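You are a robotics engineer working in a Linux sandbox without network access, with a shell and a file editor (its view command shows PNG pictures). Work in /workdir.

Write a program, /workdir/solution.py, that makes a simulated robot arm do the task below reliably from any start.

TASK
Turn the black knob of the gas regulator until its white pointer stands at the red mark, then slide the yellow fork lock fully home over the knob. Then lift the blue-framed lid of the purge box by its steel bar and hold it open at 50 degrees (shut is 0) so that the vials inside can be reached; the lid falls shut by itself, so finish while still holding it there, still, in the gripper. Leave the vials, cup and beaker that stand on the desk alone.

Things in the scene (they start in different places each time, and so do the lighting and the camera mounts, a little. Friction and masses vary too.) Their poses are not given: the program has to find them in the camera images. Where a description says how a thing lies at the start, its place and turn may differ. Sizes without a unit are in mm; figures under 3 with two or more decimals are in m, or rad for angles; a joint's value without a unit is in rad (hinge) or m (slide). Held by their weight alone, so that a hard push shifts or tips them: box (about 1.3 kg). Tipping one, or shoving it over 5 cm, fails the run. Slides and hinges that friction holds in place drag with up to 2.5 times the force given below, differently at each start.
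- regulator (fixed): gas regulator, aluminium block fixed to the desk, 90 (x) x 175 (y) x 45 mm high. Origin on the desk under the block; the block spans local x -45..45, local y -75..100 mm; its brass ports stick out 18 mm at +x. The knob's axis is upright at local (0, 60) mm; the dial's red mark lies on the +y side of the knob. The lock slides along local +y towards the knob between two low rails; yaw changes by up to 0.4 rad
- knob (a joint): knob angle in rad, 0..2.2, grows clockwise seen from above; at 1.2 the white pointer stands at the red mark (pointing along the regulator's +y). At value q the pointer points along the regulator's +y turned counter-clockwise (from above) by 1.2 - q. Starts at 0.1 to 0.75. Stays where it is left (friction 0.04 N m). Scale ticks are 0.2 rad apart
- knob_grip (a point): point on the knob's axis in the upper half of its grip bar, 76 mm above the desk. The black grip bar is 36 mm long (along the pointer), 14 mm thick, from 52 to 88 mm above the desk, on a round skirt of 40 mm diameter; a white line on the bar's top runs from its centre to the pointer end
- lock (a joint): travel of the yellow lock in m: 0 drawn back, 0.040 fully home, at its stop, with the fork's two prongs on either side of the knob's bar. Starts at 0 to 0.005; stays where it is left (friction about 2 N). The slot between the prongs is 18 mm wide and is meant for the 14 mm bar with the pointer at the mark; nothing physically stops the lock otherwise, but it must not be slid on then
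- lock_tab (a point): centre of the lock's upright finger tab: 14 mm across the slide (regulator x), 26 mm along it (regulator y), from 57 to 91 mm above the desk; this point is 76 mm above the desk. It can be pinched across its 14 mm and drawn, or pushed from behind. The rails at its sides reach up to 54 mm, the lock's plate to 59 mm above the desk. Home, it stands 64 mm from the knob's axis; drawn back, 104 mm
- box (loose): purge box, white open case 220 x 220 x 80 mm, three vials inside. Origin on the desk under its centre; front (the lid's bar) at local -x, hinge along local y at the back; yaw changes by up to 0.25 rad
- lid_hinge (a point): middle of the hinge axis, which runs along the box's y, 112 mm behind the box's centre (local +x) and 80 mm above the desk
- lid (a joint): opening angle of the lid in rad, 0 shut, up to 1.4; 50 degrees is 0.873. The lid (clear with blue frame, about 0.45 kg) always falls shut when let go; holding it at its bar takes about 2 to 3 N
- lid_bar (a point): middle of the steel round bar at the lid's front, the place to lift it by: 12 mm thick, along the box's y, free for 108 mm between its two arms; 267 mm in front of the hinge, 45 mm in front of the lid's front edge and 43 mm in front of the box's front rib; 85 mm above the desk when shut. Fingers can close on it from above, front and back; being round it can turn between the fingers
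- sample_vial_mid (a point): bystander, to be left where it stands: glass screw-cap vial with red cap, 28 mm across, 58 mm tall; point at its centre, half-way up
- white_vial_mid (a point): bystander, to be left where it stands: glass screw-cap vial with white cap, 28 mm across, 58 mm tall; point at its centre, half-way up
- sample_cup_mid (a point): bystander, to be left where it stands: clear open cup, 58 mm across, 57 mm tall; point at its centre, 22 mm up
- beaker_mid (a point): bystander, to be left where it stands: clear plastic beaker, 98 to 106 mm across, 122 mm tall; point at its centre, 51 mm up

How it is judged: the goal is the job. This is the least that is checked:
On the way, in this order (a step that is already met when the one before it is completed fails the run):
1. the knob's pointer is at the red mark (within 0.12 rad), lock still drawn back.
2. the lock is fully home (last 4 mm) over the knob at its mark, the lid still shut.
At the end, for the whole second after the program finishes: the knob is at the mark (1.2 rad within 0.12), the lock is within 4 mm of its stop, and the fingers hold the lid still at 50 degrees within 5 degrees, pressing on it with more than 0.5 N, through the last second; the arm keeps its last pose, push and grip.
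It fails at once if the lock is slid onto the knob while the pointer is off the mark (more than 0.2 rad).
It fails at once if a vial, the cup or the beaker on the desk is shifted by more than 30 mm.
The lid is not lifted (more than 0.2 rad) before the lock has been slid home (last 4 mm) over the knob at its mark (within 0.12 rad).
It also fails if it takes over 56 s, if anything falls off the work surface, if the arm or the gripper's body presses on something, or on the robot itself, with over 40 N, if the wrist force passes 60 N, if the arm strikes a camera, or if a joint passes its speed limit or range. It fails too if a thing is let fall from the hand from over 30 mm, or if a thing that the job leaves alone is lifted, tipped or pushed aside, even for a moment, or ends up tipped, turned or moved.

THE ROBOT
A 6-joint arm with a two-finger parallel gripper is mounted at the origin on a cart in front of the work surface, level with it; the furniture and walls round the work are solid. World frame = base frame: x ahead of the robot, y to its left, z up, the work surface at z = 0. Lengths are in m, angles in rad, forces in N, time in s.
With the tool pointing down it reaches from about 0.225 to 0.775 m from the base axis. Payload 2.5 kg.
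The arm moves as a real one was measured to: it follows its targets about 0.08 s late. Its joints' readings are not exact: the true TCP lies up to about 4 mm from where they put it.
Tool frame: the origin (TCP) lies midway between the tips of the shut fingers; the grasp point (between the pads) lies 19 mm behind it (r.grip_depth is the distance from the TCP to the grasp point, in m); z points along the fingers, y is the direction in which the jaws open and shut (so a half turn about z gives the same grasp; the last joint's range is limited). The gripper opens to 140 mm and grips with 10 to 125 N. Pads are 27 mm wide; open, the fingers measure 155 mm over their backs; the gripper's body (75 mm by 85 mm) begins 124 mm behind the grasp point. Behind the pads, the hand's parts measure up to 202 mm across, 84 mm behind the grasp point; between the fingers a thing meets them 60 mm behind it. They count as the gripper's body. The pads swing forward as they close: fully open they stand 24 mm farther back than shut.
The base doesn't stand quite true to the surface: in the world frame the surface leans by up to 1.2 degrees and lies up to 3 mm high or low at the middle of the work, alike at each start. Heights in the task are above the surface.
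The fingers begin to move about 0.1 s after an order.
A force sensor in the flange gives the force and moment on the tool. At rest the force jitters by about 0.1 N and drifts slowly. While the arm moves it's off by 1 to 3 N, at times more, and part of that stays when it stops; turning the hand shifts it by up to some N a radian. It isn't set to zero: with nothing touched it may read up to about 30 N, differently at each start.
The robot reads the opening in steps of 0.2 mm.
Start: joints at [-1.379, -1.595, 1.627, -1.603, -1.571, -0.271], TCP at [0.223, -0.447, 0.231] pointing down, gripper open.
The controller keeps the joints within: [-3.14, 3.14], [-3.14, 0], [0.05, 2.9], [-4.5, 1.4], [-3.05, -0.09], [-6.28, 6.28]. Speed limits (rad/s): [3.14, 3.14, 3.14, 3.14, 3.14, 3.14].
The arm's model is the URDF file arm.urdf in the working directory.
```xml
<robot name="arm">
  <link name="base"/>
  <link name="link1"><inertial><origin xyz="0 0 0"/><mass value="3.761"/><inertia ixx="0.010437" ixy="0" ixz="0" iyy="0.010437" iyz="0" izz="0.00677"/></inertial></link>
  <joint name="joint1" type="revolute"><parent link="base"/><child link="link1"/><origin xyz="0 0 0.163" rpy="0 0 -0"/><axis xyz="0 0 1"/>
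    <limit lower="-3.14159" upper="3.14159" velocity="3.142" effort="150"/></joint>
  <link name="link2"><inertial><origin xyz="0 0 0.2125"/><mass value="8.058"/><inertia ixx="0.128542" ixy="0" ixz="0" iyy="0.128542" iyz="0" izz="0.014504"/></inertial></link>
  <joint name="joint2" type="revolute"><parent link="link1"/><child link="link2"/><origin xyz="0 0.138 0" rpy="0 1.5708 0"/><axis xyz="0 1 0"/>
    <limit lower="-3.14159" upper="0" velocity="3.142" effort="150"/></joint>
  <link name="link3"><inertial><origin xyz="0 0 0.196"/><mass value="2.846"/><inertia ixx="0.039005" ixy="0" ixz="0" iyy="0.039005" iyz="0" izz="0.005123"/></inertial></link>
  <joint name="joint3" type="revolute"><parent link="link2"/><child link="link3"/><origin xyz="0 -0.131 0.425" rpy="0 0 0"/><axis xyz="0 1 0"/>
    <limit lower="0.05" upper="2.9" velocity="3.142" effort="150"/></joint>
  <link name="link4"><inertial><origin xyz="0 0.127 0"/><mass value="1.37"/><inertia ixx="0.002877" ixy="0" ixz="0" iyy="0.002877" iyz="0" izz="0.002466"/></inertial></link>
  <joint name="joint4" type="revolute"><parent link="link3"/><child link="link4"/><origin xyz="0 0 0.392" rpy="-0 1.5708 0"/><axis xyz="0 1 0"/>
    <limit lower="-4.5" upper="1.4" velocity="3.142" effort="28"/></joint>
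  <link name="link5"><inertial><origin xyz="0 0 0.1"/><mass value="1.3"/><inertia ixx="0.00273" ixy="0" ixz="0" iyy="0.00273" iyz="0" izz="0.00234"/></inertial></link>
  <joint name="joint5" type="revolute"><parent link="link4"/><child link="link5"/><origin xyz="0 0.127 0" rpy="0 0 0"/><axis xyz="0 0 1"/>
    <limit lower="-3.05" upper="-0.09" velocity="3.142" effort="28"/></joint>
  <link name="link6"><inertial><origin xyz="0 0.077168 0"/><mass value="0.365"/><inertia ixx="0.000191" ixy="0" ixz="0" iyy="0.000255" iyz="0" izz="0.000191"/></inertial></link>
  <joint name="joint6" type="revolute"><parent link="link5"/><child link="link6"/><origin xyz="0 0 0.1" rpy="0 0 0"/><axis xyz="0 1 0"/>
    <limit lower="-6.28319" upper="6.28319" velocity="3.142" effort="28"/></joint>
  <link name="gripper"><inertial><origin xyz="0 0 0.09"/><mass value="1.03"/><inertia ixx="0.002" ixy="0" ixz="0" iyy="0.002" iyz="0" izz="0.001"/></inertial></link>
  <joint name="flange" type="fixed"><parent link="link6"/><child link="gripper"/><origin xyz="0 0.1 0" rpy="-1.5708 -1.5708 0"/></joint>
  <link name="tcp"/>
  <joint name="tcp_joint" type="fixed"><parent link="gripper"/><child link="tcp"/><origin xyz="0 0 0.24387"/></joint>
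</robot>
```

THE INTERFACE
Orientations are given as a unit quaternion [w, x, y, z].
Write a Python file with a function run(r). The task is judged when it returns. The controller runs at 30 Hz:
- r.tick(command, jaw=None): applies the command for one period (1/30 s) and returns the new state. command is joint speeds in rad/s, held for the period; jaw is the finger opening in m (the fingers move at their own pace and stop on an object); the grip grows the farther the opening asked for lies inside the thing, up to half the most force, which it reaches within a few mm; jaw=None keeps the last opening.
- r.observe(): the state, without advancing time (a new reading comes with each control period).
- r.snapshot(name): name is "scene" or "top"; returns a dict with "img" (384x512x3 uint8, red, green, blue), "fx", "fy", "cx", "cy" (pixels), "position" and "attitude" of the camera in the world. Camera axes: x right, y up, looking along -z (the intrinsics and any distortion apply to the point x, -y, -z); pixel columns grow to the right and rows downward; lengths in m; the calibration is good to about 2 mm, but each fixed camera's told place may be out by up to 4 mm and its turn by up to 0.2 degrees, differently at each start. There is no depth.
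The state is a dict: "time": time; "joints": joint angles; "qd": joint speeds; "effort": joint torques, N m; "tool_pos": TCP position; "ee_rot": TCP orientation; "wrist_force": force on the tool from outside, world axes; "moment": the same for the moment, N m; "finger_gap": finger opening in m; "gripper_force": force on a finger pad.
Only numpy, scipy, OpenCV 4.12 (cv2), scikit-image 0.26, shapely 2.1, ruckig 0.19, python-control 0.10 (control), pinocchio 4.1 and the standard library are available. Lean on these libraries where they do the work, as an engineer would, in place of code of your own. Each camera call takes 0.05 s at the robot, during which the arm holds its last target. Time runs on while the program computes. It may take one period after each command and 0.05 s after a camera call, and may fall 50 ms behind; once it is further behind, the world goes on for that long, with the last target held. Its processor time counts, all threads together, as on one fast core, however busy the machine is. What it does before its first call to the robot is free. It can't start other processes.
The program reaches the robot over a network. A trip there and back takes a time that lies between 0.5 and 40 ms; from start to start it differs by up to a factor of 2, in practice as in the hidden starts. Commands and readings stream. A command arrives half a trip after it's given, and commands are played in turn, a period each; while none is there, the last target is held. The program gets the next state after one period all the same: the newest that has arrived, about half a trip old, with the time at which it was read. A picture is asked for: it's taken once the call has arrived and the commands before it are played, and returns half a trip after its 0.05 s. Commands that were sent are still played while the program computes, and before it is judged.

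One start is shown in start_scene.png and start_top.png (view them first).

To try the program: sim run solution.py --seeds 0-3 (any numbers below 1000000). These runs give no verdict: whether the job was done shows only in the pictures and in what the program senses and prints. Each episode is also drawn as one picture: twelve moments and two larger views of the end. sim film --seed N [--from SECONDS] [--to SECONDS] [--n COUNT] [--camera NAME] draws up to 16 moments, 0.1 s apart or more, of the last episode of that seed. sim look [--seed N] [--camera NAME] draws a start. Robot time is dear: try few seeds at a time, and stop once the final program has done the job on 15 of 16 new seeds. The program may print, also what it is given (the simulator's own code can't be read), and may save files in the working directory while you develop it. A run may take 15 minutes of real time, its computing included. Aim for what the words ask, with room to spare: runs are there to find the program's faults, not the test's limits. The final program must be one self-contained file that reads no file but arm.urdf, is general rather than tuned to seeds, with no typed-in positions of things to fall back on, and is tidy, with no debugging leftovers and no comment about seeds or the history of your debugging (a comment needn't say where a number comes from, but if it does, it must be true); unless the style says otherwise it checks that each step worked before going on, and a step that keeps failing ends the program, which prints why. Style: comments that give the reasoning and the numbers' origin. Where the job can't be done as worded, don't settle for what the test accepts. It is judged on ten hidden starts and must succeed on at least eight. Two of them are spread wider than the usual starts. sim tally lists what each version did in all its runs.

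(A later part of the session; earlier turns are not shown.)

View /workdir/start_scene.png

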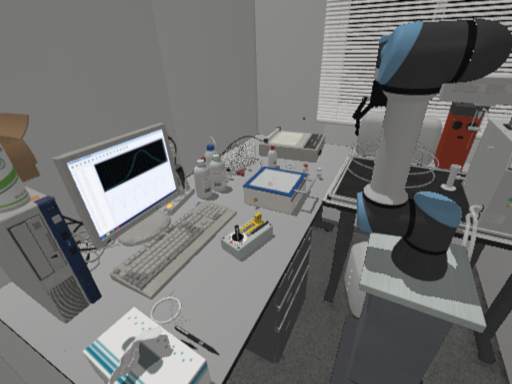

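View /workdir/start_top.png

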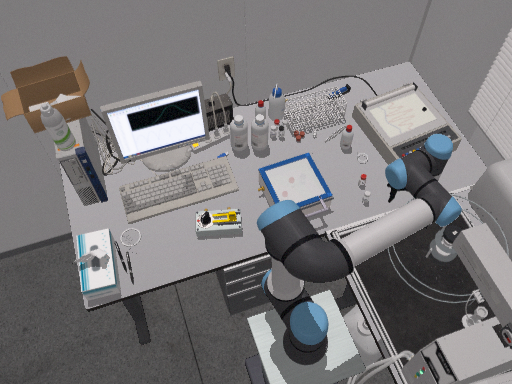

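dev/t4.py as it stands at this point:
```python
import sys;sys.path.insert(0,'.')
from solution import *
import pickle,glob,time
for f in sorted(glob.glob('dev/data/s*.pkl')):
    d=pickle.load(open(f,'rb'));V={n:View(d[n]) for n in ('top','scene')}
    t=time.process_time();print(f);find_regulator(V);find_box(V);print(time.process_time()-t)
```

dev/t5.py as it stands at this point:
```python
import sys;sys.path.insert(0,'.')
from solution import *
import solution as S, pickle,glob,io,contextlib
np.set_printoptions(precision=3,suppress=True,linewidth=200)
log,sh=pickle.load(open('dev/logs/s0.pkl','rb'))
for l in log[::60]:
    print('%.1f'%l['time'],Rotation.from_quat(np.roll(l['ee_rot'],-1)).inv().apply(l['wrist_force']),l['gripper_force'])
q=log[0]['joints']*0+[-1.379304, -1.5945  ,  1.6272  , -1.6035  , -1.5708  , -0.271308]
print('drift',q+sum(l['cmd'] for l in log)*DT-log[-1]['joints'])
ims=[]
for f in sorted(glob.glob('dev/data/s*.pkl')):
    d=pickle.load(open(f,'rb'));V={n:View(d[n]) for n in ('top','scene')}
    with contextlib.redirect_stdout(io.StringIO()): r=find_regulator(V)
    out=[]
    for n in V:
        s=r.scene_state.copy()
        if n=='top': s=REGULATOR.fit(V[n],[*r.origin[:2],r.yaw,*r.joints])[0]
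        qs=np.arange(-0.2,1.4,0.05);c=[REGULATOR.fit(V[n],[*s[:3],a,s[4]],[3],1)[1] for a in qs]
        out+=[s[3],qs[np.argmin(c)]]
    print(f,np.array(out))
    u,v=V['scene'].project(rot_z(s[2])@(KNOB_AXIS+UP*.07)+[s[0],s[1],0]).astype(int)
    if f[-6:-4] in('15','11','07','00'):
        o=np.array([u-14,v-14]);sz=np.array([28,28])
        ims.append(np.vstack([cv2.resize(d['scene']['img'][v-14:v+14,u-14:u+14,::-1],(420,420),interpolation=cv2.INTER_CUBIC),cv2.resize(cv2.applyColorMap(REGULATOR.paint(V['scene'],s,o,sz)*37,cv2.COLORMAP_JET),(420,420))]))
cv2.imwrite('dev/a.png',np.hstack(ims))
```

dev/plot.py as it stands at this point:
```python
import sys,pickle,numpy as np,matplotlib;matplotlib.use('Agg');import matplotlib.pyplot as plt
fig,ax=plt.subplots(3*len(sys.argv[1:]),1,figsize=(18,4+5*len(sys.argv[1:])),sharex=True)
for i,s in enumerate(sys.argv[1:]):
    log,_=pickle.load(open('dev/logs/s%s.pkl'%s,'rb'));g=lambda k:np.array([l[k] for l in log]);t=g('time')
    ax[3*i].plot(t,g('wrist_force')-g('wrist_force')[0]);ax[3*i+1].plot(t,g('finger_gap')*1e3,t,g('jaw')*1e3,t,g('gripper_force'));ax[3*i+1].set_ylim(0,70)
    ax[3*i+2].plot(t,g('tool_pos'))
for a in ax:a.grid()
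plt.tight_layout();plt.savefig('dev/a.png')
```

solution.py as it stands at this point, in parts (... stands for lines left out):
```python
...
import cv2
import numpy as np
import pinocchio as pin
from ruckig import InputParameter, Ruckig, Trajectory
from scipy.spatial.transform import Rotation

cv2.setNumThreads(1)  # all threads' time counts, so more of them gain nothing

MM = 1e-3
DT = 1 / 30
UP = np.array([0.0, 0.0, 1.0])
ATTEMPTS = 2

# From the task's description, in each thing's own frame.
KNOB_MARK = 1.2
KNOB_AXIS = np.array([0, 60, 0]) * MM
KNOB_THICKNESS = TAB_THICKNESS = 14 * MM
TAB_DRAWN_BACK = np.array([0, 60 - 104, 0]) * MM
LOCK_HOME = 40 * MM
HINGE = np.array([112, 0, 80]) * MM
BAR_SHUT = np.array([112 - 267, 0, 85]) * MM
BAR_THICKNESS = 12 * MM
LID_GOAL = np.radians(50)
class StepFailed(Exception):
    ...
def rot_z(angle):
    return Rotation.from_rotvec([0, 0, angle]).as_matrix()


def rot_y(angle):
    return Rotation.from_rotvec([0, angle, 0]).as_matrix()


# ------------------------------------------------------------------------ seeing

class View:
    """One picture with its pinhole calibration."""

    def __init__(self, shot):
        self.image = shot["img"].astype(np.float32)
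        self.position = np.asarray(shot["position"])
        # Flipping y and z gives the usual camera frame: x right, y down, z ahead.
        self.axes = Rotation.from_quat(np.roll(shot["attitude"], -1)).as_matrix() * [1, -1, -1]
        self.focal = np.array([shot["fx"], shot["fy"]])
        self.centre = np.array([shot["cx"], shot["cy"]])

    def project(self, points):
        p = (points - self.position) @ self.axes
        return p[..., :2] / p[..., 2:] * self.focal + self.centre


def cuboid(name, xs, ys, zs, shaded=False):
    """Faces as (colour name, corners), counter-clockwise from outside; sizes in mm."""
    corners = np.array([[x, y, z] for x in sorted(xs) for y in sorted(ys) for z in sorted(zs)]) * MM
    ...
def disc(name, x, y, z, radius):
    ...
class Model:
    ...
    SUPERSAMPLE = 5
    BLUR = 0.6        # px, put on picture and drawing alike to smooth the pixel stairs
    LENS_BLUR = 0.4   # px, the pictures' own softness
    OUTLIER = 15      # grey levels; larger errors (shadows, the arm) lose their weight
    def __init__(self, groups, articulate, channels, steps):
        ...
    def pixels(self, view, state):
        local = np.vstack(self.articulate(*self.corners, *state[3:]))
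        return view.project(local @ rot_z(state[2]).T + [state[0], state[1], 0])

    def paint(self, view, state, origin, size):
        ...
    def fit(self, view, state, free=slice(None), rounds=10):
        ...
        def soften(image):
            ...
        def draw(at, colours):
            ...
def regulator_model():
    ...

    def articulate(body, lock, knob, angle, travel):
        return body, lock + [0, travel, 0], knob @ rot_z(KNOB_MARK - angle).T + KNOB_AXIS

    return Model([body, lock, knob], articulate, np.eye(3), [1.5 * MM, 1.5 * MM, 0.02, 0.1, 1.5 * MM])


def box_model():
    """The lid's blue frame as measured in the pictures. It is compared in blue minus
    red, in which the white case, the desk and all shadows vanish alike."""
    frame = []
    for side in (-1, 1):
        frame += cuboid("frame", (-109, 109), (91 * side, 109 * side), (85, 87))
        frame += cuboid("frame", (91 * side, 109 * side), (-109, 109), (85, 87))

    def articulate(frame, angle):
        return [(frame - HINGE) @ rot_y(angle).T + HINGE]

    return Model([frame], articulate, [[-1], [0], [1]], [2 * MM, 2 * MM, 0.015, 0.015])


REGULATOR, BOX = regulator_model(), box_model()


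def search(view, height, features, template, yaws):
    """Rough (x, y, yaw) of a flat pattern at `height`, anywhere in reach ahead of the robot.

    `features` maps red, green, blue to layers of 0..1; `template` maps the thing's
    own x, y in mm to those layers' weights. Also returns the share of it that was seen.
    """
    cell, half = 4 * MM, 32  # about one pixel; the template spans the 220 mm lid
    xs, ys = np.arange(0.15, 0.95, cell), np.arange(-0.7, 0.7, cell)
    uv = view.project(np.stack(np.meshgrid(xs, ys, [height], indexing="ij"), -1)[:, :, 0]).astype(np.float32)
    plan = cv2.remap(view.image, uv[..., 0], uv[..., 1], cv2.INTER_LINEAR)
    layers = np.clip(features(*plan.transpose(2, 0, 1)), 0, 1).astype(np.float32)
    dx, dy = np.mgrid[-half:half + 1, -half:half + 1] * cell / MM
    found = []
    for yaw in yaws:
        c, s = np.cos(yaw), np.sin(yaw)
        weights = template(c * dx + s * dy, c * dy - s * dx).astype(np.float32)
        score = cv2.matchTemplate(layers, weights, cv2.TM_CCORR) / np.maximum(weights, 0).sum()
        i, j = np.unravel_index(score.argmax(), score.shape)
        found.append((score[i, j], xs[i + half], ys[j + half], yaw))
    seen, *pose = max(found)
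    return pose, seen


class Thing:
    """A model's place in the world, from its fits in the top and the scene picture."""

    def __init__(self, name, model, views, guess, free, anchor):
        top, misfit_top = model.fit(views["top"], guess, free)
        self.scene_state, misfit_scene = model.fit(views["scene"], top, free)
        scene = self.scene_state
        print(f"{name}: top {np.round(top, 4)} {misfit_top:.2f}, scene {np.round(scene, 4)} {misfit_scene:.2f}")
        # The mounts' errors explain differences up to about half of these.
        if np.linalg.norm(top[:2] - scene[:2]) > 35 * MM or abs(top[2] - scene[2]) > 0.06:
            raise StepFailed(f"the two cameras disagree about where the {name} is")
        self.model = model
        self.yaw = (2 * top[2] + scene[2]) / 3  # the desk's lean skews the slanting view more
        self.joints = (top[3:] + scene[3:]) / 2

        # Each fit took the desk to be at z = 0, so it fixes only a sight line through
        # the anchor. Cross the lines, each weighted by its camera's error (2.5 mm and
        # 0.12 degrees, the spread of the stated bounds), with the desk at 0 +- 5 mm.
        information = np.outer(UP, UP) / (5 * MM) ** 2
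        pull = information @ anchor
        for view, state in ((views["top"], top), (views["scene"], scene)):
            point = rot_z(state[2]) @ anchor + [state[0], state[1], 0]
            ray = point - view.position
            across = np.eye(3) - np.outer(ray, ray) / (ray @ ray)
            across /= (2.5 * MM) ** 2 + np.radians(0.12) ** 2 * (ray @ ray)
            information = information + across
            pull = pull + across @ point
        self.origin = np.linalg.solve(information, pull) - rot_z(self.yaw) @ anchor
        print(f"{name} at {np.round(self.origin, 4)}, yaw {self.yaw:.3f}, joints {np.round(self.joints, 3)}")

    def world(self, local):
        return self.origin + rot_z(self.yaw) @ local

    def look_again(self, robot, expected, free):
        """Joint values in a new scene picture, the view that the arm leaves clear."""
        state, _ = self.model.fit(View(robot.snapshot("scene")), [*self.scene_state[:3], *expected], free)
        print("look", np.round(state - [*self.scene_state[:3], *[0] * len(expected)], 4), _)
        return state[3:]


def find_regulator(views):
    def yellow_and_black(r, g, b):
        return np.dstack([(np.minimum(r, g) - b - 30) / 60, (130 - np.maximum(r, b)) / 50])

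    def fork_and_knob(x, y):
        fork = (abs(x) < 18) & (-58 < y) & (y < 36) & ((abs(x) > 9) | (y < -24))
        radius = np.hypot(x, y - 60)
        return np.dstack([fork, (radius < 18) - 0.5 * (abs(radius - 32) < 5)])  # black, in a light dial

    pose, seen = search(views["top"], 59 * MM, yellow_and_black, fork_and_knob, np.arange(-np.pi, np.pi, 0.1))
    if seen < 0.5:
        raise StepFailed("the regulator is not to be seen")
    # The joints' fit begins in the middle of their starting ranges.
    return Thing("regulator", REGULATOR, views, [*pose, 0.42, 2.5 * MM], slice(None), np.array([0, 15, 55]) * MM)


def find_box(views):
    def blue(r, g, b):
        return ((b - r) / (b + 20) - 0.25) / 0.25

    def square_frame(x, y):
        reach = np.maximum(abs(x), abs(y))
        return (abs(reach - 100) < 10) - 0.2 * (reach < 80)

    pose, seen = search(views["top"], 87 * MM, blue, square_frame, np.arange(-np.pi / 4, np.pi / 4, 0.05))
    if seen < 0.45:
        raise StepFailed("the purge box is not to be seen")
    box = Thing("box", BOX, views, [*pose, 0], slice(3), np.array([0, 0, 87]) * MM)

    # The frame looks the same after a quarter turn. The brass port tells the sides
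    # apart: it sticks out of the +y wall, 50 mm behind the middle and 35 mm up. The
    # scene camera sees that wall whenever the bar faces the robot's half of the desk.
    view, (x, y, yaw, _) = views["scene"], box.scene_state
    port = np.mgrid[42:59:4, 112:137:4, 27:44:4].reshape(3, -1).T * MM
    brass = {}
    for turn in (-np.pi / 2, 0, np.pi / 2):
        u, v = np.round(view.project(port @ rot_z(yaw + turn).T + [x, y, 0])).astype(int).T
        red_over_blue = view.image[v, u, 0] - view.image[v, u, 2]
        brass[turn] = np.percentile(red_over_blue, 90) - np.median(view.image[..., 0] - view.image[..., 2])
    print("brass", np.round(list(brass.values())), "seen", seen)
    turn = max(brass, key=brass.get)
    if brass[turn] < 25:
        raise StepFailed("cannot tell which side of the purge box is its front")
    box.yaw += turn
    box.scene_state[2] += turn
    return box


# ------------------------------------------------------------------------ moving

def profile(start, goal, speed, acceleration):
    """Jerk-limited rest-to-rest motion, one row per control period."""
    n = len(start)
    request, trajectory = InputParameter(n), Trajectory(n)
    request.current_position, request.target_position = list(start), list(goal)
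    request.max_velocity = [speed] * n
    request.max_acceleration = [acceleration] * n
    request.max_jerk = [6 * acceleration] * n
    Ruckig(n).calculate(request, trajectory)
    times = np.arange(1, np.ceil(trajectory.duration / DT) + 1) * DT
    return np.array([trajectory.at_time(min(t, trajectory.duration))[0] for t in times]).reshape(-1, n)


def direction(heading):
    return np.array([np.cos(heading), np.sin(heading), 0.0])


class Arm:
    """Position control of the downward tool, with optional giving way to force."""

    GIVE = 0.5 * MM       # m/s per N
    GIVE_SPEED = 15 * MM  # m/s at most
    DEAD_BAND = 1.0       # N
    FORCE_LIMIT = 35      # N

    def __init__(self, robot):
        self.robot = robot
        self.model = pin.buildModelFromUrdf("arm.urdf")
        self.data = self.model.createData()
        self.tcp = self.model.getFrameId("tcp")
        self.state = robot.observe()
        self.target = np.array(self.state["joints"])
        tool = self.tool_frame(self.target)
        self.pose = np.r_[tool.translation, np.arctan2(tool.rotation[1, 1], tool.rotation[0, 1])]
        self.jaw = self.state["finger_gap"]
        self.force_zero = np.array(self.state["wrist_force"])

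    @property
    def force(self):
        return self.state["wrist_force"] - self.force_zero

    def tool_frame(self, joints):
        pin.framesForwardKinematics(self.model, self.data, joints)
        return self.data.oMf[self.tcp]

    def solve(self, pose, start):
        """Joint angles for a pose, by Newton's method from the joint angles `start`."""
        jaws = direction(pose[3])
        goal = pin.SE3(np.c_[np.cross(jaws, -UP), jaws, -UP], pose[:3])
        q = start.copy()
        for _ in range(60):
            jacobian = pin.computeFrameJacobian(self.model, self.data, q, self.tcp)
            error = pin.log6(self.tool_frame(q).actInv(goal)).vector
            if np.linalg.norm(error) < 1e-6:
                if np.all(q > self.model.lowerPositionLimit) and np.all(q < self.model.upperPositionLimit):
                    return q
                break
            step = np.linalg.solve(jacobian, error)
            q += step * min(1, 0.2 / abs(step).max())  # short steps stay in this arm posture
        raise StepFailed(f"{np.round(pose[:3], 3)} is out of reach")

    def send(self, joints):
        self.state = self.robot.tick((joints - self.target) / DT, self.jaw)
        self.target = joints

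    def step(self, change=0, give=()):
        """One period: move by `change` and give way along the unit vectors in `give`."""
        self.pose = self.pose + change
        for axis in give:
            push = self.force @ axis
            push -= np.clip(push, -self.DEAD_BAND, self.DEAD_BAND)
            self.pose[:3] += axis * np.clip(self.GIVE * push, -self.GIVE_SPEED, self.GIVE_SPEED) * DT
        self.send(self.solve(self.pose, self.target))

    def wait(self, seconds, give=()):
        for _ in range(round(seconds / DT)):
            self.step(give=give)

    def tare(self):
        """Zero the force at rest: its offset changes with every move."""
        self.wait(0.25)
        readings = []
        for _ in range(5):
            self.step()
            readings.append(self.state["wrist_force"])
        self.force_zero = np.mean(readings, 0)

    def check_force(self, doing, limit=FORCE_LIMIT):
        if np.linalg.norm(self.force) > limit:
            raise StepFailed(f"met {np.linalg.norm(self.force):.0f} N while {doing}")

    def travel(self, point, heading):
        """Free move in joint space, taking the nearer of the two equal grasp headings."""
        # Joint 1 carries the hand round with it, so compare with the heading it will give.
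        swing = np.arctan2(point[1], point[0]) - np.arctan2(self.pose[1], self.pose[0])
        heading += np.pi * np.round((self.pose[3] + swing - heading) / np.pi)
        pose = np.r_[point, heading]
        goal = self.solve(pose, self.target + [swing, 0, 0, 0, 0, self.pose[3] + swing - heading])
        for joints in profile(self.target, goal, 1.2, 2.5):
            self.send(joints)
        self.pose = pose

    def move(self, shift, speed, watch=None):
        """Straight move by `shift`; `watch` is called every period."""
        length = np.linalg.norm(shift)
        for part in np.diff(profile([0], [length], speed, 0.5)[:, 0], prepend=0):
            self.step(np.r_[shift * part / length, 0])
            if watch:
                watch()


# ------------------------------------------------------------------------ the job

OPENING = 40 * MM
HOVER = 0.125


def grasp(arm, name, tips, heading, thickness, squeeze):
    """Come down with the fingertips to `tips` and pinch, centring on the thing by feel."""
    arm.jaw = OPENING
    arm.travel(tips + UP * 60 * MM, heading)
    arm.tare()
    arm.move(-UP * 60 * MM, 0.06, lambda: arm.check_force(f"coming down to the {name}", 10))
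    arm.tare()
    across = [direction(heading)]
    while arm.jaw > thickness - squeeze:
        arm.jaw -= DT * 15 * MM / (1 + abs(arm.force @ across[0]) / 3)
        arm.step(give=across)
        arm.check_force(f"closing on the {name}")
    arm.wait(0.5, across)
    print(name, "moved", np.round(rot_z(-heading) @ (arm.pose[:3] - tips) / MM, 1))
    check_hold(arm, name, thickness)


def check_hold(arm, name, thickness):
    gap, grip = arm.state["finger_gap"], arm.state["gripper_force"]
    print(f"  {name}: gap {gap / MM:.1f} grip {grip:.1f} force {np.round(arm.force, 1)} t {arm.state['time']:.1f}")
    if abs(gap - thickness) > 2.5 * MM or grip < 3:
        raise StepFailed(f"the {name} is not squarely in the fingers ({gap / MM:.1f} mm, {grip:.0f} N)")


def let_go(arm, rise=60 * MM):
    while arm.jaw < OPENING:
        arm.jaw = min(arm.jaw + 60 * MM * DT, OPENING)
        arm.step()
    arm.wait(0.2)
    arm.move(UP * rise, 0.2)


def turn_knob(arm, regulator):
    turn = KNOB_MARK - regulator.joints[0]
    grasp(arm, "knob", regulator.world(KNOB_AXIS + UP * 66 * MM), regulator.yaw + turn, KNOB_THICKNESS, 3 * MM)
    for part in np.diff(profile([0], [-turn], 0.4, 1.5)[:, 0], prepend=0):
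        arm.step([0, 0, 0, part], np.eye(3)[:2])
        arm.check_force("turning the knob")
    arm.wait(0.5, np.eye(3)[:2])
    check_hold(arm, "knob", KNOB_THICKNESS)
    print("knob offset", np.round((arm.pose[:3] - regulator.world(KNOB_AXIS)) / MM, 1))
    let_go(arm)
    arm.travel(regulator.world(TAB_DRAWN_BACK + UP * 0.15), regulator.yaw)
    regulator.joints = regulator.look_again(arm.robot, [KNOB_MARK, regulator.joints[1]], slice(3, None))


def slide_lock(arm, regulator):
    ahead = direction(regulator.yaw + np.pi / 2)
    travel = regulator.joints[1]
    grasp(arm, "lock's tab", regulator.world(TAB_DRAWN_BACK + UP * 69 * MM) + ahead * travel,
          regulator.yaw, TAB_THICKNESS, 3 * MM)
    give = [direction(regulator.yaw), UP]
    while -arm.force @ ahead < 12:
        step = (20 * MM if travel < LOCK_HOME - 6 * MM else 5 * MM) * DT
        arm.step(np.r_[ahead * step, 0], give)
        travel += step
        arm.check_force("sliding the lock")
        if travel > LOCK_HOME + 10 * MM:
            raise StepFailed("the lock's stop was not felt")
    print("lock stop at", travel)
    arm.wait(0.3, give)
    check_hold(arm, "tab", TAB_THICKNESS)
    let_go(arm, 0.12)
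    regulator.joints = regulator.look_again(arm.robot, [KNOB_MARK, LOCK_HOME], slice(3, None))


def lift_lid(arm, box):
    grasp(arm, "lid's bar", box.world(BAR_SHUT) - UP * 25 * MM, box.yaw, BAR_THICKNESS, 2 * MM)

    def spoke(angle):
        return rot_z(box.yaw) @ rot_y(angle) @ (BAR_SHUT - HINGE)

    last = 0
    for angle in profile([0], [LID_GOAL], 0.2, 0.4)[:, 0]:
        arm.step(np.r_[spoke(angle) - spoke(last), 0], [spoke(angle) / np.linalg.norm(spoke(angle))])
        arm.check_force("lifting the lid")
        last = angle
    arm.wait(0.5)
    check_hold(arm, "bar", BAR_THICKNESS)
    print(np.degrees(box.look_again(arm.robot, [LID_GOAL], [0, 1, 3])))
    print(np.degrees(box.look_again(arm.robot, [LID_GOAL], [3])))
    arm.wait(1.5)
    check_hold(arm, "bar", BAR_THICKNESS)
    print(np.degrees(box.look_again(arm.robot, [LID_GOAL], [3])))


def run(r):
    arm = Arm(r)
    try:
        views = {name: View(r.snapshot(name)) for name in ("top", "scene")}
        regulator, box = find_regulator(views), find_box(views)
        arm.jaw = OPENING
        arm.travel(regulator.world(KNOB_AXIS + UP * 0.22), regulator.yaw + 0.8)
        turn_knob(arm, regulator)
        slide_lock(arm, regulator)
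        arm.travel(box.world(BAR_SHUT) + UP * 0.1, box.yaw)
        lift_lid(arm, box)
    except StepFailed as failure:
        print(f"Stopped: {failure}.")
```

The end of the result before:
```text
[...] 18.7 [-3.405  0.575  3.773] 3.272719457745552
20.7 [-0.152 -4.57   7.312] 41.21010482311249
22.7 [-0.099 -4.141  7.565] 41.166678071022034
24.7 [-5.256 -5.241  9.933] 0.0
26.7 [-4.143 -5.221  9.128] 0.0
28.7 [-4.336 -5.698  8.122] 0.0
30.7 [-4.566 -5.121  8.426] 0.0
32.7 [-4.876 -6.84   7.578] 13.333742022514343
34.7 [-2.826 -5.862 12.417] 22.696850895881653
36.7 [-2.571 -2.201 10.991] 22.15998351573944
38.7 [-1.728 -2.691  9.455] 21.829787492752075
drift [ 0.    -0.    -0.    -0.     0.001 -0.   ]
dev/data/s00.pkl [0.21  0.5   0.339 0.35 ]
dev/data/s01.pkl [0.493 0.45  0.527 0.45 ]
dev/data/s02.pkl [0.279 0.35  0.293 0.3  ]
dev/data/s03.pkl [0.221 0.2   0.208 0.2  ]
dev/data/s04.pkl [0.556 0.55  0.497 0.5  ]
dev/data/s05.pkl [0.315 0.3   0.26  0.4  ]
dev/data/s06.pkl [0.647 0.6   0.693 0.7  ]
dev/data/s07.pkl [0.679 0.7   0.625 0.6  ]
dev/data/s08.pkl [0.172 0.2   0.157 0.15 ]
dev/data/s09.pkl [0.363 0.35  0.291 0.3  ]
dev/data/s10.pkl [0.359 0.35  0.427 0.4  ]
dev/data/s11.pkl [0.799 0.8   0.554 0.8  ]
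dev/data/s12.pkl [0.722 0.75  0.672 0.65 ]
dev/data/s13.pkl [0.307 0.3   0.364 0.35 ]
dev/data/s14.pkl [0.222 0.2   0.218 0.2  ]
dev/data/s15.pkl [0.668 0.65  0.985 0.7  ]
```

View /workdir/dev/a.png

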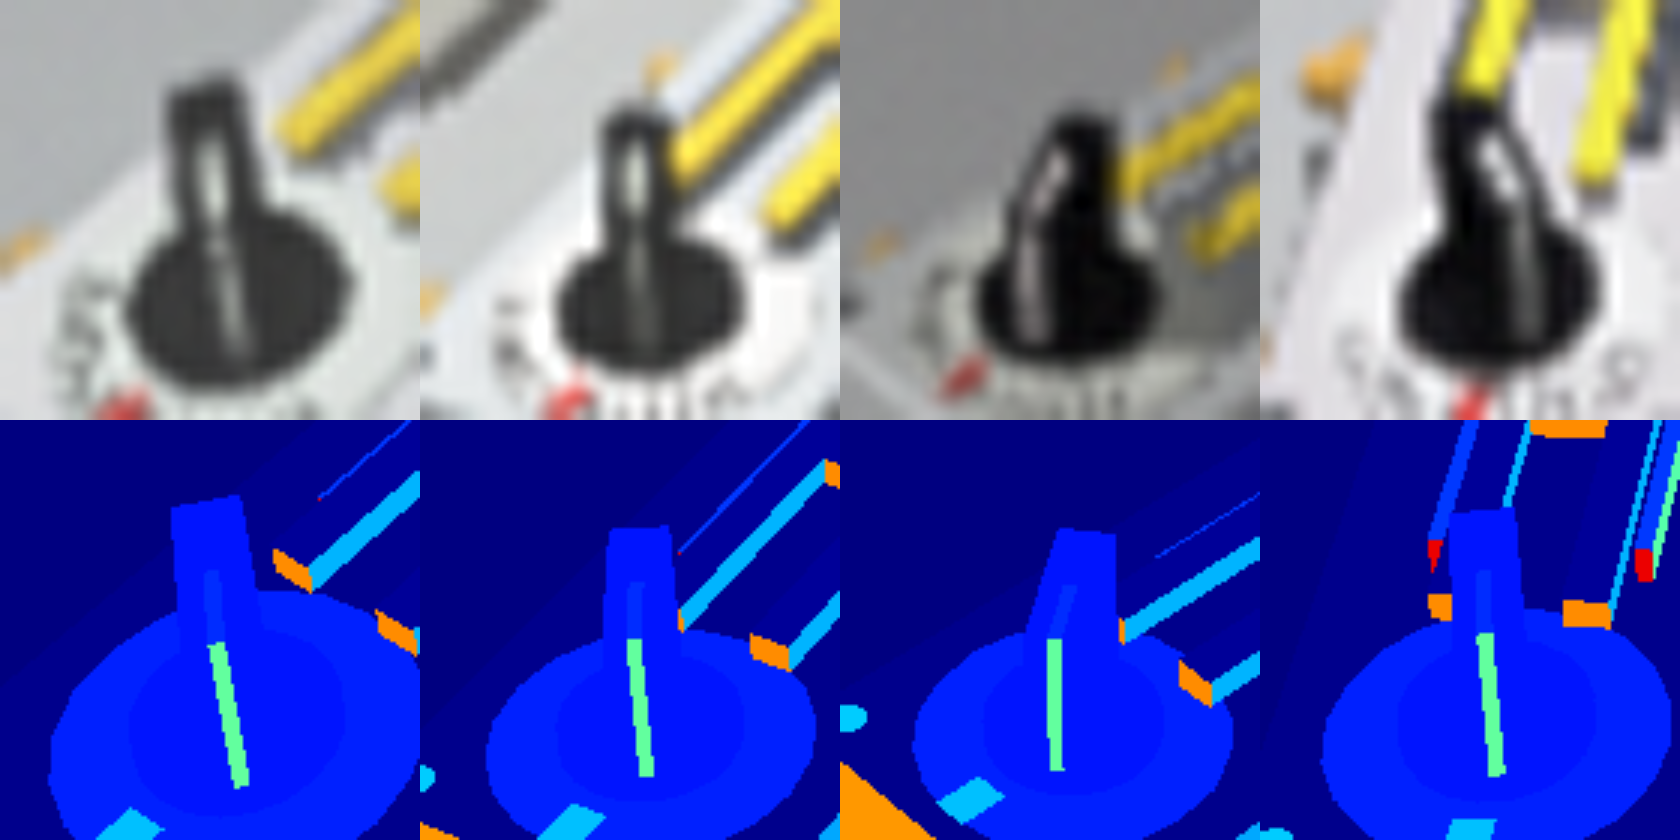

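```bash
cd /workdir; python3 - <<'E'
t=open('solution.py').read()
a=t.index("def box_model():")
t=t[:a]+'''def box_model():
    """The shut lid's blue frame, as measured in the pictures. It is compared in blue
    minus red, in which the white case, the desk and all shadows vanish alike."""
    frame = []
    for side in (-1, 1):
        frame += cuboid("frame", (-109, 109), (91 * side, 109 * side), (85, 87))
        frame += cuboid("frame", (91 * side, 109 * side), (-109, 109), (85, 87))
    return Model([frame], lambda frame: [frame], [[-1], [0], [1]], [2 * MM, 2 * MM, 0.015])


def search(view, height, features, template, yaws):
    """Rough (x, y, yaw) of a flat pattern at `height`, anywhere in reach ahead of the robot.

    `features` maps red, green, blue to layers of 0..1; `template` maps the thing's
    own x, y in mm to those layers' weights. Also returns the share of it that was seen.
    """
    cell, half = 4 * MM, 32  # a cell is about one pixel; the template spans the 220 mm lid
    xs, ys = np.arange(0.15, 0.95, cell), np.arange(-0.7, 0.7, cell)
    plan = view.sample(np.stack(np.meshgrid(xs, ys, [height], indexing="ij"), -1)[:, :, 0])
    layers = np.clip(features(*plan.transpose(2, 0, 1)), 0, 1).astype(np.float32)
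    dx, dy = np.mgrid[-half:half + 1, -half:half + 1] * cell / MM
    found = []
    for yaw in yaws:
        c, s = np.cos(yaw), np.sin(yaw)
        weights = template(c * dx + s * dy, c * dy - s * dx).astype(np.float32)
        score = cv2.matchTemplate(layers, weights, cv2.TM_CCORR) / np.maximum(weights, 0).sum()
        i, j = np.unravel_index(score.argmax(), score.shape)
        found.append((score[i, j], xs[i + half], ys[j + half], yaw))
    seen, *pose = max(found)
    return pose, seen


class Thing:
    """A thing's place in the world, from fits of its model in both pictures.

    `fits` keeps each camera's own result. Later looks start from these, so that the
    camera's mounting error drops out of the joint values they measure.
    """

    def __init__(self, name, model, views, guess, anchor):
        self.model = model
        top, _ = model.fit(views["top"], guess)
        scene, _ = model.fit(views["scene"], top)
        self.fits = {"top": top, "scene": scene}
        # The mounts' errors and the desk's lean explain up to about half of these.
        if np.linalg.norm(top[:2] - scene[:2]) > 35 * MM or abs(top[2] - scene[2]) > 0.06:
            raise StepFailed(f"the two cameras disagree about where the {name} is")
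        self.yaw = (2 * top[2] + scene[2]) / 3  # the lean skews the slanting view more

        # Each fit took the desk to be at z = 0, so it fixes only a sight line through
        # the anchor, the middle of what was fitted. Cross the lines, each weighted by
        # its camera's error (2.5 mm and 0.12 degrees, about 0.6 of the stated bounds),
        # with the desk at 0 +- 5 mm.
        information = np.outer(UP, UP) / (5 * MM) ** 2
        pull = information @ anchor
        for camera, state in self.fits.items():
            point = placed(anchor, state)
            ray = point - views[camera].position
            across = np.eye(3) - np.outer(ray, ray) / (ray @ ray)
            across /= (2.5 * MM) ** 2 + np.radians(0.12) ** 2 * (ray @ ray)
            information = information + across
            pull = pull + across @ point
        self.origin = np.linalg.solve(information, pull) - rot_z(self.yaw) @ anchor

    def world(self, local):
        return self.origin + rot_z(self.yaw) @ local


class Regulator(Thing):
    def __init__(self, views):
        def yellow_and_black(r, g, b):
            return np.dstack([(np.minimum(r, g) - b - 30) / 60, (130 - np.maximum(r, b)) / 50])

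        def fork_and_knob(x, y):
            fork = (abs(x) < 18) & (-58 < y) & (y < 36) & ((abs(x) > 9) | (y < -24))
            radius = np.hypot(x, y - 60)
            return np.dstack([fork, (radius < 18) - 0.5 * (abs(radius - 32) < 5)])  # black in a light dial

        pose, seen = search(views["top"], 59 * MM, yellow_and_black, fork_and_knob, np.arange(-np.pi, np.pi, 0.1))
        if seen < 0.5:
            raise StepFailed("the regulator is not to be seen")
        # The joints' fit begins in the middle of their starting ranges.
        super().__init__("regulator", regulator_model(), views, [*pose, 0.42, 2.5 * MM], np.array([0, 15, 55]) * MM)
        self.read_joints(views["scene"])

    def read_joints(self, view):
        """Knob and lock from a scene picture, the closer view and the one the arm leaves clear.

        The thin white line gives the fit false minima, so each joint's whole range is
        scanned first. That also keeps a check from just finding what it expects.
        """
        state = self.fits["scene"]
        for index, values in ((4, np.linspace(0, LOCK_HOME, 9)), (3, np.linspace(0, 2.2, 23))):
            trials = np.tile(state, (len(values), 1))
            trials[:, index] = values
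            state = min(trials, key=lambda trial: self.model.fit(view, trial, [index], rounds=1)[1])
        self.fits["scene"], _ = self.model.fit(view, state, [3, 4], rounds=5)
        self.knob, self.lock = self.fits["scene"][3:]


class Box(Thing):
    def __init__(self, views):
        def square_frame(x, y):
            reach = np.maximum(abs(x), abs(y))
            return (abs(reach - 100) < 10) - 0.2 * (reach < 80)

        pose, seen = search(views["top"], 87 * MM, self.blue, square_frame, np.arange(-np.pi / 4, np.pi / 4, 0.05))
        if seen < 0.45:
            raise StepFailed("the purge box is not to be seen")
        super().__init__("purge box", box_model(), views, pose, UP * 87 * MM)

        # The frame looks the same after a quarter turn. The brass port tells the sides
        # apart: the pictures show it on the +y wall, 50 mm behind the middle and 35 mm
        # up, and the scene camera sees that wall while the bar is on the robot's side.
        view = views["scene"]
        port = np.mgrid[42:59:4, 112:137:4, 27:44:4].reshape(3, 1, -1).T[:, :, :] * MM
        tint = np.median(view.image[..., 0] - view.image[..., 2])
        brass = {}
        for turn in (-np.pi / 2, 0, np.pi / 2):
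            colours = view.sample(placed(port, self.fits["scene"] + [0, 0, turn]))
            brass[turn] = np.percentile(colours[..., 0] - colours[..., 2], 90) - tint
        turn = max(brass, key=brass.get)
        if brass[turn] < 25:  # grey levels: brass gives 60 or more, bare wall under 10
            raise StepFailed("cannot tell which side of the purge box is its front")
        self.yaw += turn
        for state in self.fits.values():
            state[2] += turn

    @staticmethod
    def blue(r, g, b):
        """About 1 on the lid's frame and 0 or less on anything grey, in any light."""
        return ((b - r) / (b + 20) - 0.25) / 0.25

    def read_lid(self, views):
        """The lid's angle: the one that lays the frame's front and sides on the most blue."""
        run = np.linspace(-100, 100, 41)
        edge = np.full_like(run, 100)
        frame = np.c_[np.r_[run, run, -edge], np.r_[edge, -edge, run], np.full(3 * len(run), 86)] * MM
        angles = np.radians(np.arange(0, 80, 0.5))
        lids = np.array([(frame - HINGE) @ rot_y(angle).T + HINGE for angle in angles])
        score = 0
        for camera, view in views.items():
            colours = view.sample(placed(lids, self.fits[camera]))
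            score = score + np.clip(self.blue(*colours.transpose(2, 0, 1)), -1, 1).mean(1)
        return angles[np.argmax(score)]


# ------------------------------------------------------------------------ moving

def profile(start, goal, speed, acceleration):
    """Jerk-limited rest-to-rest motion, one row per control period."""
    n = len(start)
    request, trajectory = InputParameter(n), Trajectory(n)
    request.current_position, request.target_position = list(start), list(goal)
    request.max_velocity = [speed] * n
    request.max_acceleration = [acceleration] * n
    request.max_jerk = [8 * acceleration] * n
    Ruckig(n).calculate(request, trajectory)
    times = np.arange(1, np.ceil(trajectory.duration / DT) + 1) * DT
    return np.array([trajectory.at_time(min(t, trajectory.duration))[0] for t in times]).reshape(-1, n)


def increments(amount, speed, acceleration):
    """The same for one quantity, as its change in each period."""
    return np.diff(profile([0], [amount], speed, acceleration)[:, 0], prepend=0)


def direction(heading):
    return np.array([np.cos(heading), np.sin(heading), 0.0])


class Arm:
    """Position control of the downward tool, which can give way to the wrist force."""

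    # Against a hard stop the force grows by about 7 N/mm, and the loop is up to 0.17 s
    # late. Gain x stiffness x delay is then 0.6, well short of oscillating at pi / 2.
    GIVE = 0.5 * MM       # m/s per N
    GIVE_SPEED = 15 * MM  # m/s at most
    DEAD_BAND = 1.0       # N, the sensor's error in slow motion

    def __init__(self, robot):
        self.robot = robot
        self.model = pin.buildModelFromUrdf("arm.urdf")
        self.data = self.model.createData()
        self.tcp = self.model.getFrameId("tcp")
        self.state = robot.observe()
        self.target = np.array(self.state["joints"])
        tool = self.tool_frame(self.target)
        self.pose = np.r_[tool.translation, np.arctan2(tool.rotation[1, 1], tool.rotation[0, 1])]
        self.jaw = self.state["finger_gap"]
        self.force_zero = np.zeros(3)

    def look(self, *cameras):
        return {camera: View(self.robot.snapshot(camera)) for camera in cameras}

    def tool_frame(self, joints):
        pin.framesForwardKinematics(self.model, self.data, joints)
        return self.data.oMf[self.tcp]

    def solve(self, pose, start):
        """Joint angles for a pose, by Newton's method from the joint angles `start`."""
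        jaws = direction(pose[3])
        goal = pin.SE3(np.c_[np.cross(jaws, -UP), jaws, -UP], pose[:3])
        q = start.copy()
        for _ in range(60):
            error = pin.log6(self.tool_frame(q).actInv(goal)).vector
            if np.linalg.norm(error) < 1e-6:
                if np.all(q > self.model.lowerPositionLimit) and np.all(q < self.model.upperPositionLimit):
                    return q
                break
            step = np.linalg.solve(pin.computeFrameJacobian(self.model, self.data, q, self.tcp), error)
            q += step * min(1, 0.2 / abs(step).max())  # short steps keep the arm's posture
        raise StepFailed(f"{np.round(pose[:3], 3)} is out of reach")

    def send(self, joints):
        self.state = self.robot.tick((joints - self.target) / DT, self.jaw)
        self.target = joints

    def force(self):
        """Contact force in world axes. The sensor's offset turns with the hand."""
        return self.state["wrist_force"] - rotation(self.state["ee_rot"]) @ self.force_zero

    def tare(self):
        """Zero the force, at rest and touching nothing."""
        self.wait(0.2)
        readings = []
        for _ in range(4):
            self.step()
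            readings.append(self.state["wrist_force"] @ rotation(self.state["ee_rot"]))
        self.force_zero = np.mean(readings, 0)

    def check_force(self, doing, limit=30):
        """The default is half of the 60 N that the wrist may take."""
        size = np.linalg.norm(self.force())
        if size > limit:
            raise StepFailed(f"met {size:.0f} N while {doing}")

    def step(self, shift=(0, 0, 0), turn=0, give=()):
        """One period: shift and turn the hand, and give way along the unit vectors in `give`."""
        pose = self.pose + [*shift, turn]
        force = self.force()
        for axis in give:
            push = force @ axis - np.clip(force @ axis, -self.DEAD_BAND, self.DEAD_BAND)
            pose[:3] += axis * np.clip(self.GIVE * push, -self.GIVE_SPEED, self.GIVE_SPEED) * DT
        self.send(self.solve(pose, self.target))
        self.pose = pose

    def wait(self, seconds, give=()):
        for _ in range(round(seconds / DT)):
            self.step(give=give)

    def go_to_height(self, z):
        for part in increments(z - self.pose[2], 0.25, 1.0):
            self.step(UP * part)

    def travel(self, point, heading):
        """Free move in joint space, to that of the two equal headings which turns the hand less."""
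        swing = np.arctan2(point[1], point[0]) - np.arctan2(self.pose[1], self.pose[0])
        carried = self.pose[3] + swing  # the heading that the first joint alone would give
        heading += np.pi * np.round((carried - heading) / np.pi)
        pose = np.r_[point, heading]
        goal = self.solve(pose, self.target + [swing, 0, 0, 0, 0, carried - heading])
        for joints in profile(self.target, goal, 1.2, 2.5):  # under half the joints' speed limit
            self.send(joints)
        self.pose = pose


# ------------------------------------------------------------------------ the job

# Leaves 13 mm on either side of what is grasped, twice the error to be expected, and
# 15 mm between the back finger and the box's front rib.
OPENING = 40 * MM
TRAVEL_HEIGHT = 0.17  # fingertips well above the tallest loose thing, the 122 mm beaker
HOVER_HEIGHT = 0.105  # 14 mm above the tops of knob, tab and bar (88 to 91 mm)


def grasp(arm, name, tips, heading, thickness, squeeze):
    """Come down with the fingertips to `tips` and pinch, centring on the thing by feel.

    The jaws are sent `squeeze` inside the thing: 2 mm grips with about 22 N, 3 mm with 40 N.
    """
    arm.jaw = OPENING
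    arm.travel(np.r_[tips[:2], TRAVEL_HEIGHT], heading)
    arm.go_to_height(HOVER_HEIGHT)
    arm.tare()
    # Slow enough to stop in time should a fingertip land on the thing.
    for part in increments(tips[2] - HOVER_HEIGHT, 35 * MM, 0.5):
        arm.step(UP * part)
        arm.check_force(f"coming down to the {name}", limit=8)
    arm.tare()
    across = direction(heading)
    shut = thickness - squeeze
    while arm.jaw > shut:
        # Once one finger touches, close more slowly, so that the hand can move over.
        arm.jaw = max(shut, arm.jaw - 20 * MM * DT / (1 + abs(arm.force() @ across) / 2))
        arm.step(give=[across])
        arm.check_force(f"closing on the {name}")
    arm.wait(0.4, [across])
    check_hold(arm, name, thickness)


def check_hold(arm, name, thickness):
    """The loaded fingers flex, so a square grip reads 1 to 2 mm under the thickness.
    A knob askew by 0.1 rad between the 27 mm pads would read over it."""
    gap, grip = arm.state["finger_gap"], arm.state["gripper_force"]
    if grip < 8 or gap > thickness:
        raise StepFailed(f"the {name} is not squarely in the fingers (gap {gap / MM:.1f} mm, grip {grip:.0f} N)")


def let_go(arm):
    while arm.jaw < OPENING:
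        arm.jaw = min(arm.jaw + 80 * MM * DT, OPENING)
        arm.step()
    arm.wait(0.1)
    arm.go_to_height(TRAVEL_HEIGHT)


def inspect_regulator(arm, regulator):
    """Let go and look, from over the lock's far end, where the hand hides nothing."""
    let_go(arm)
    arm.travel(np.r_[regulator.world(TAB_DRAWN_BACK)[:2], TRAVEL_HEIGHT], regulator.yaw)
    regulator.read_joints(arm.look("scene")["scene"])
    print(f"Knob seen at {regulator.knob:.2f} rad, lock at {regulator.lock / MM:.1f} mm.")


def turn_knob(arm, regulator):
    """The flat pads square the knob's bar to themselves, so the final angle rests on the
    regulator's yaw alone, not on the much rougher reading of the knob."""
    turn = regulator.knob - KNOB_MARK
    try:
        # At 66 mm the tips cover 22 mm of the bar and clear the fork's prongs by 7 mm.
        tips = regulator.world(KNOB_AXIS + UP * 66 * MM)
        grasp(arm, "knob", tips, regulator.yaw - turn, KNOB_THICKNESS, 3 * MM)
        # The hand is a little off the knob's axis; giving way lets it circle round that.
        for part in increments(turn, 0.45, 1.5):
            arm.step(turn=part, give=np.eye(3))
            arm.check_force("turning the knob")
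        arm.wait(0.4, np.eye(3))
        check_hold(arm, "knob", KNOB_THICKNESS)
    finally:
        inspect_regulator(arm, regulator)
    # The grip was the fine check. The picture, good to about 0.05 rad, must show that the
    # knob stayed there, and clear of the 0.2 rad beyond which the lock must not go on.
    if abs(regulator.knob - KNOB_MARK) > 0.15:
        raise StepFailed("the knob's pointer is not at the mark")


def slide_lock(arm, regulator):
    """Pinch the tab and push it along until the stop is felt."""
    across, ahead = direction(regulator.yaw), direction(regulator.yaw + np.pi / 2)
    travel = regulator.lock
    try:
        # At 69 mm the tips cover 22 mm of the tab and clear the lock's plate by 10 mm.
        tips = regulator.world(TAB_DRAWN_BACK + UP * 69 * MM) + ahead * travel
        grasp(arm, "lock's tab", tips, regulator.yaw, TAB_THICKNESS, 3 * MM)
        while -arm.force() @ ahead < 12:  # N: up to 5 of drag, 3 of sensor error, and a margin
            if travel > LOCK_HOME + 10 * MM:
                raise StepFailed("the lock's stop was not felt")
            advance = (20 * MM if travel < LOCK_HOME - 5 * MM else 6 * MM) * DT
            arm.step(ahead * advance, give=[across, UP])
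            arm.check_force("sliding the lock")
            travel += advance
    finally:
        inspect_regulator(arm, regulator)
    if regulator.lock < LOCK_HOME - 3 * MM:
        raise StepFailed("the lock stopped short of home")


def grasp_bar(arm, box):
    """A light grip lets the bar turn between the pads, and a deep one leaves it room to roll."""
    try:
        grasp(arm, "lid's bar", box.world(BAR_SHUT) - UP * 25 * MM, box.yaw, BAR_THICKNESS, 2 * MM)
    except StepFailed:
        let_go(arm)
        raise


def lift_lid(arm, box):
    """Carry the bar along its arc. Only the way it has to go counts, so errors in the
    box's place drop out; giving way across the arc keeps the box from being dragged."""
    hinge_axis = direction(box.yaw + np.pi / 2)

    def spoke(angle):
        return rot_z(box.yaw) @ rot_y(angle) @ (BAR_SHUT - HINGE)

    angle = 0
    for part in increments(LID_GOAL, 0.22, 0.4):
        # Under the lid's weight the turning bar rolls down a pad; the hand makes that up.
        shift = spoke(angle + part) - spoke(angle) + UP * part * BAR_THICKNESS / 2
        angle += part
        arm.step(shift, give=[spoke(angle) / np.linalg.norm(spoke(angle)), hinge_axis])
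        arm.check_force("lifting the lid")
    arm.wait(0.6)
    check_hold(arm, "lid's bar", BAR_THICKNESS)
    seen = box.read_lid(arm.look("top", "scene"))
    print(f"Lid seen at {np.degrees(seen):.1f} degrees.")
    if abs(seen - LID_GOAL) > np.radians(4):
        raise StepFailed("the lid is not at 50 degrees")


def survey(arm):
    views = arm.look("top", "scene")
    return Regulator(views), Box(views)


def attempt(step, *args):
    """Run a step, and once more if its check fails; the time allows no more than that."""
    try:
        return step(*args)
    except StepFailed as failure:
        print(f"Trying again: {failure}.")
        return step(*args)


def run(r):
    arm = Arm(r)
    try:
        regulator, box = attempt(survey, arm)
        attempt(turn_knob, arm, regulator)
        attempt(slide_lock, arm, regulator)
        attempt(grasp_bar, arm, box)
        lift_lid(arm, box)  # not repeated: letting go would drop the lid
    except StepFailed as failure:
        print(f"Stopped: {failure}.")
    else:
        print("Done: knob at the mark, lock home, lid held open.")
'''
t=t.replace("reshape(3, 1, -1).T[:, :, :]","reshape(3, 1, -1).T")
t=t.replace("ATTEMPTS = 2\n","")
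t=t.replace('''

# ------------------------------------------------------------------------ seeing
''','''

def rotation(quaternion):
    return Rotation.from_quat(np.roll(quaternion, -1)).as_matrix()


def placed(local, state):
    """World places of a thing's own points, for a state that begins (x, y, yaw)."""
    return local @ rot_z(state[2]).T + [state[0], state[1], 0]


# ------------------------------------------------------------------------ seeing
''')
t=t.replace('Rotation.from_quat(np.roll(shot["attitude"], -1)).as_matrix()','rotation(shot["attitude"])')
t=t.replace('''* self.focal + self.centre
''','''* self.focal + self.centre

    def sample(self, points):
        """Colours at a rows x columns array of world points."""
        return cv2.remap(self.image, self.project(points).astype(np.float32), None, cv2.INTER_LINEAR)
''')
t=t.replace('''        local = np.vstack(self.articulate(*self.corners, *state[3:]))
        return view.project(local @ rot_z(state[2]).T + [state[0], state[1], 0])''','''        return view.project(placed(np.vstack(self.articulate(*self.corners, *state[3:])), state))''')
open('solution.py','w').write(t)
E
cat > dev/t4.py <<'E'
import sys;sys.path.insert(0,'.')
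from solution import *
import pickle,glob,time
np.set_printoptions(precision=3,suppress=True,linewidth=200)
for f in sorted(glob.glob('dev/data/s*.pkl')):
    d=pickle.load(open(f,'rb'));V={n:View(d[n]) for n in ('top','scene')}
    t=time.process_time()
    try: r=Regulator(V);b=Box(V)
    except StepFailed as e: print(f,e);continue
    print(f[9:-4],r.origin,'%.2f dy %.3f knob %.2f %.2f lock %.1f'%(r.yaw,r.fits['top'][2]-r.fits['scene'][2],r.knob,r.fits['top'][3],r.lock*1e3),b.origin,'%.2f'%b.yaw,b.fits['top']-b.fits['scene'],np.degrees(b.read_lid(V)),'%.2f'%(time.process_time()-t))
log,sh=pickle.load(open('dev/logs/s0.pkl','rb'))
b=Box({n:View(d) for n,d in sh[:2]});print(np.degrees(b.read_lid({n:View(d) for n,d in sh[-2:]})))
E
OMP_NUM_THREADS=1 OPENBLAS_NUM_THREADS=1 python3 dev/t4.py
cat > dev/summ.py <<'E'
import sys;sys.path.insert(0,'.')
from solution import *
import pickle
np.set_printoptions(precision=3,suppress=True,linewidth=200)
ims=[]
for s in sys.argv[1:]:
    log,sh=pickle.load(open('dev/logs/s%s.pkl'%s,'rb'))
    V={n:View(d) for n,d in sh[:2]};E={n:View(d) for n,d in sh[-2:]}
    r=Regulator(V);b=Box(V);k0=r.knob;r.read_joints(E['scene'])
    g=np.array([l['gripper_force'] for l in log])>15;P=np.array([l['tool_pos'] for l in log])
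    on=np.flatnonzero(g[1:]&~g[:-1]);off=np.flatnonzero(~g[1:]&g[:-1])
    loc=lambda th,i,p:(rot_z(-th.yaw)@(P[i]-th.world(p))*1e3)[:2].round(1)
    gaps=[round(log[i]['finger_gap']*1e3,1) for i in (off[0]-8,off[1]-8,-1)]
    print(s,'reg',r.origin[:2],'%.2f'%r.yaw,'box',b.origin[:2],'%.2f'%b.yaw,'| knob %.2f->%.2f lock %.1f'%(k0,r.knob,r.lock*1e3),'lid',[np.degrees(b.read_lid({n:E[n] for n in c})).round(1).item() for c in (['top'],['scene'],E)],
      '| err knob',loc(r,off[0]-8,KNOB_AXIS),'bar',loc(b,on[-1]+8,BAR_SHUT),'gaps',gaps,'grip %.0f'%log[-1]['gripper_force'])
    u,v=V['scene'].project(r.world(np.array([0,.02,.05]))).astype(int);u2,v2=V['top'].project(b.world(np.array([0,0,.12]))).astype(int)
    im=np.hstack([cv2.resize(sh[-1][1]['img'][v-30:v+30,u-30:u+30,::-1],(230,230),interpolation=cv2.INTER_CUBIC),cv2.resize(sh[-2][1]['img'][v2-65:v2+65,u2-55:u2+75,::-1],(230,230),interpolation=cv2.INTER_CUBIC)])
    ims.append(cv2.putText(im,s,(4,16),0,.6,(0,0,255),2))
while len(ims)%4: ims.append(ims[0]*0)
cv2.imwrite('dev/b.png',np.vstack([np.hstack(ims[i:i+4]) for i in range(0,len(ims),4)]))
E
```

```text
s00 [0.5   0.296 0.001] -0.18 dy 0.006 knob 0.34 0.29 lock -0.2 [ 0.626 -0.184 -0.   ] 0.19 [ 0.009 -0.002  0.001] 0.0 0.74
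s01 [0.559 0.304 0.002] 0.08 dy -0.009 knob 0.43 0.49 lock 1.5 [ 0.577 -0.192  0.   ] 0.33 [-0.004  0.001 -0.012] 0.0 0.66
s02 [ 0.492  0.248 -0.   ] -0.26 dy 0.001 knob 0.29 0.35 lock 3.5 [ 0.547 -0.333 -0.003] -0.75 [ 0.009 -0.014 -0.017] 0.5 0.62
s03 [0.546 0.284 0.001] 0.51 dy -0.004 knob 0.21 0.22 lock 5.6 [ 0.591 -0.2    0.   ] -0.51 [-0.003  0.001 -0.008] 0.0 0.55
s04 [0.455 0.206 0.001] 0.01 dy -0.005 knob 0.50 0.55 lock 2.0 [ 0.583 -0.18   0.   ] 0.16 [-0.011  0.004 -0.016] 0.0 0.63
s05 [0.481 0.225 0.001] 0.44 dy -0.010 knob 0.37 0.31 lock 1.0 [ 0.534 -0.196  0.001] 0.16 [-0.01   0.005 -0.023] 0.0 0.56
s06 [0.541 0.262 0.002] -0.44 dy 0.004 knob 0.70 0.64 lock 0.2 [ 0.563 -0.112  0.001] 0.43 [-0.     0.004 -0.005] 0.5 0.65
s07 [0.54  0.192 0.002] 0.00 dy 0.001 knob 0.61 0.71 lock 3.0 [ 0.576 -0.269 -0.   ] -0.59 [ 0.009 -0.003 -0.014] 0.5 0.57
s08 [0.517 0.2   0.001] -0.04 dy -0.003 knob 0.15 0.18 lock 1.9 [ 0.577 -0.151  0.001] -0.07 [-0.007  0.005 -0.007] 0.0 0.61
s09 [0.508 0.116 0.001] -0.34 dy 0.002 knob 0.28 0.36 lock 3.9 [ 0.562 -0.336 -0.001] 0.23 [ 0.009 -0.005 -0.005] 0.0 0.54
s10 [0.468 0.142 0.002] 0.54 dy -0.013 knob 0.40 0.36 lock 5.4 [ 0.609 -0.284  0.   ] -0.11 [-0.001  0.002 -0.007] 0.0 0.53
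s11 [0.468 0.182 0.002] -0.29 dy 0.008 knob 0.84 0.71 lock 5.4 [ 0.554 -0.299 -0.   ] -0.10 [-0.006  0.    -0.01 ] 0.5 0.59
s12 [0.551 0.186 0.002] -0.28 dy -0.007 knob 0.67 0.72 lock 3.9 [ 0.574 -0.217  0.002] -0.08 [-0.001  0.006 -0.005] 0.0 0.66
s13 [0.535 0.142 0.002] 0.28 dy -0.004 knob 0.36 0.30 lock 1.5 [ 0.591 -0.26   0.001] 0.44 [ 0.005  0.002 -0.003] 0.0 0.57
s14 [0.533 0.266 0.003] -0.18 dy 0.005 knob 0.19 0.23 lock 4.0 [ 0.596 -0.109  0.002] 0.67 [-0.002  0.006 -0.011] 0.0 0.70
s15 [0.536 0.257 0.003] 0.43 dy 0.000 knob 0.70 0.67 lock 3.8 [ 0.569 -0.129  0.002] 0.70 [ 0.002  0.005 -0.013] 0.0 0.61
49.0
```

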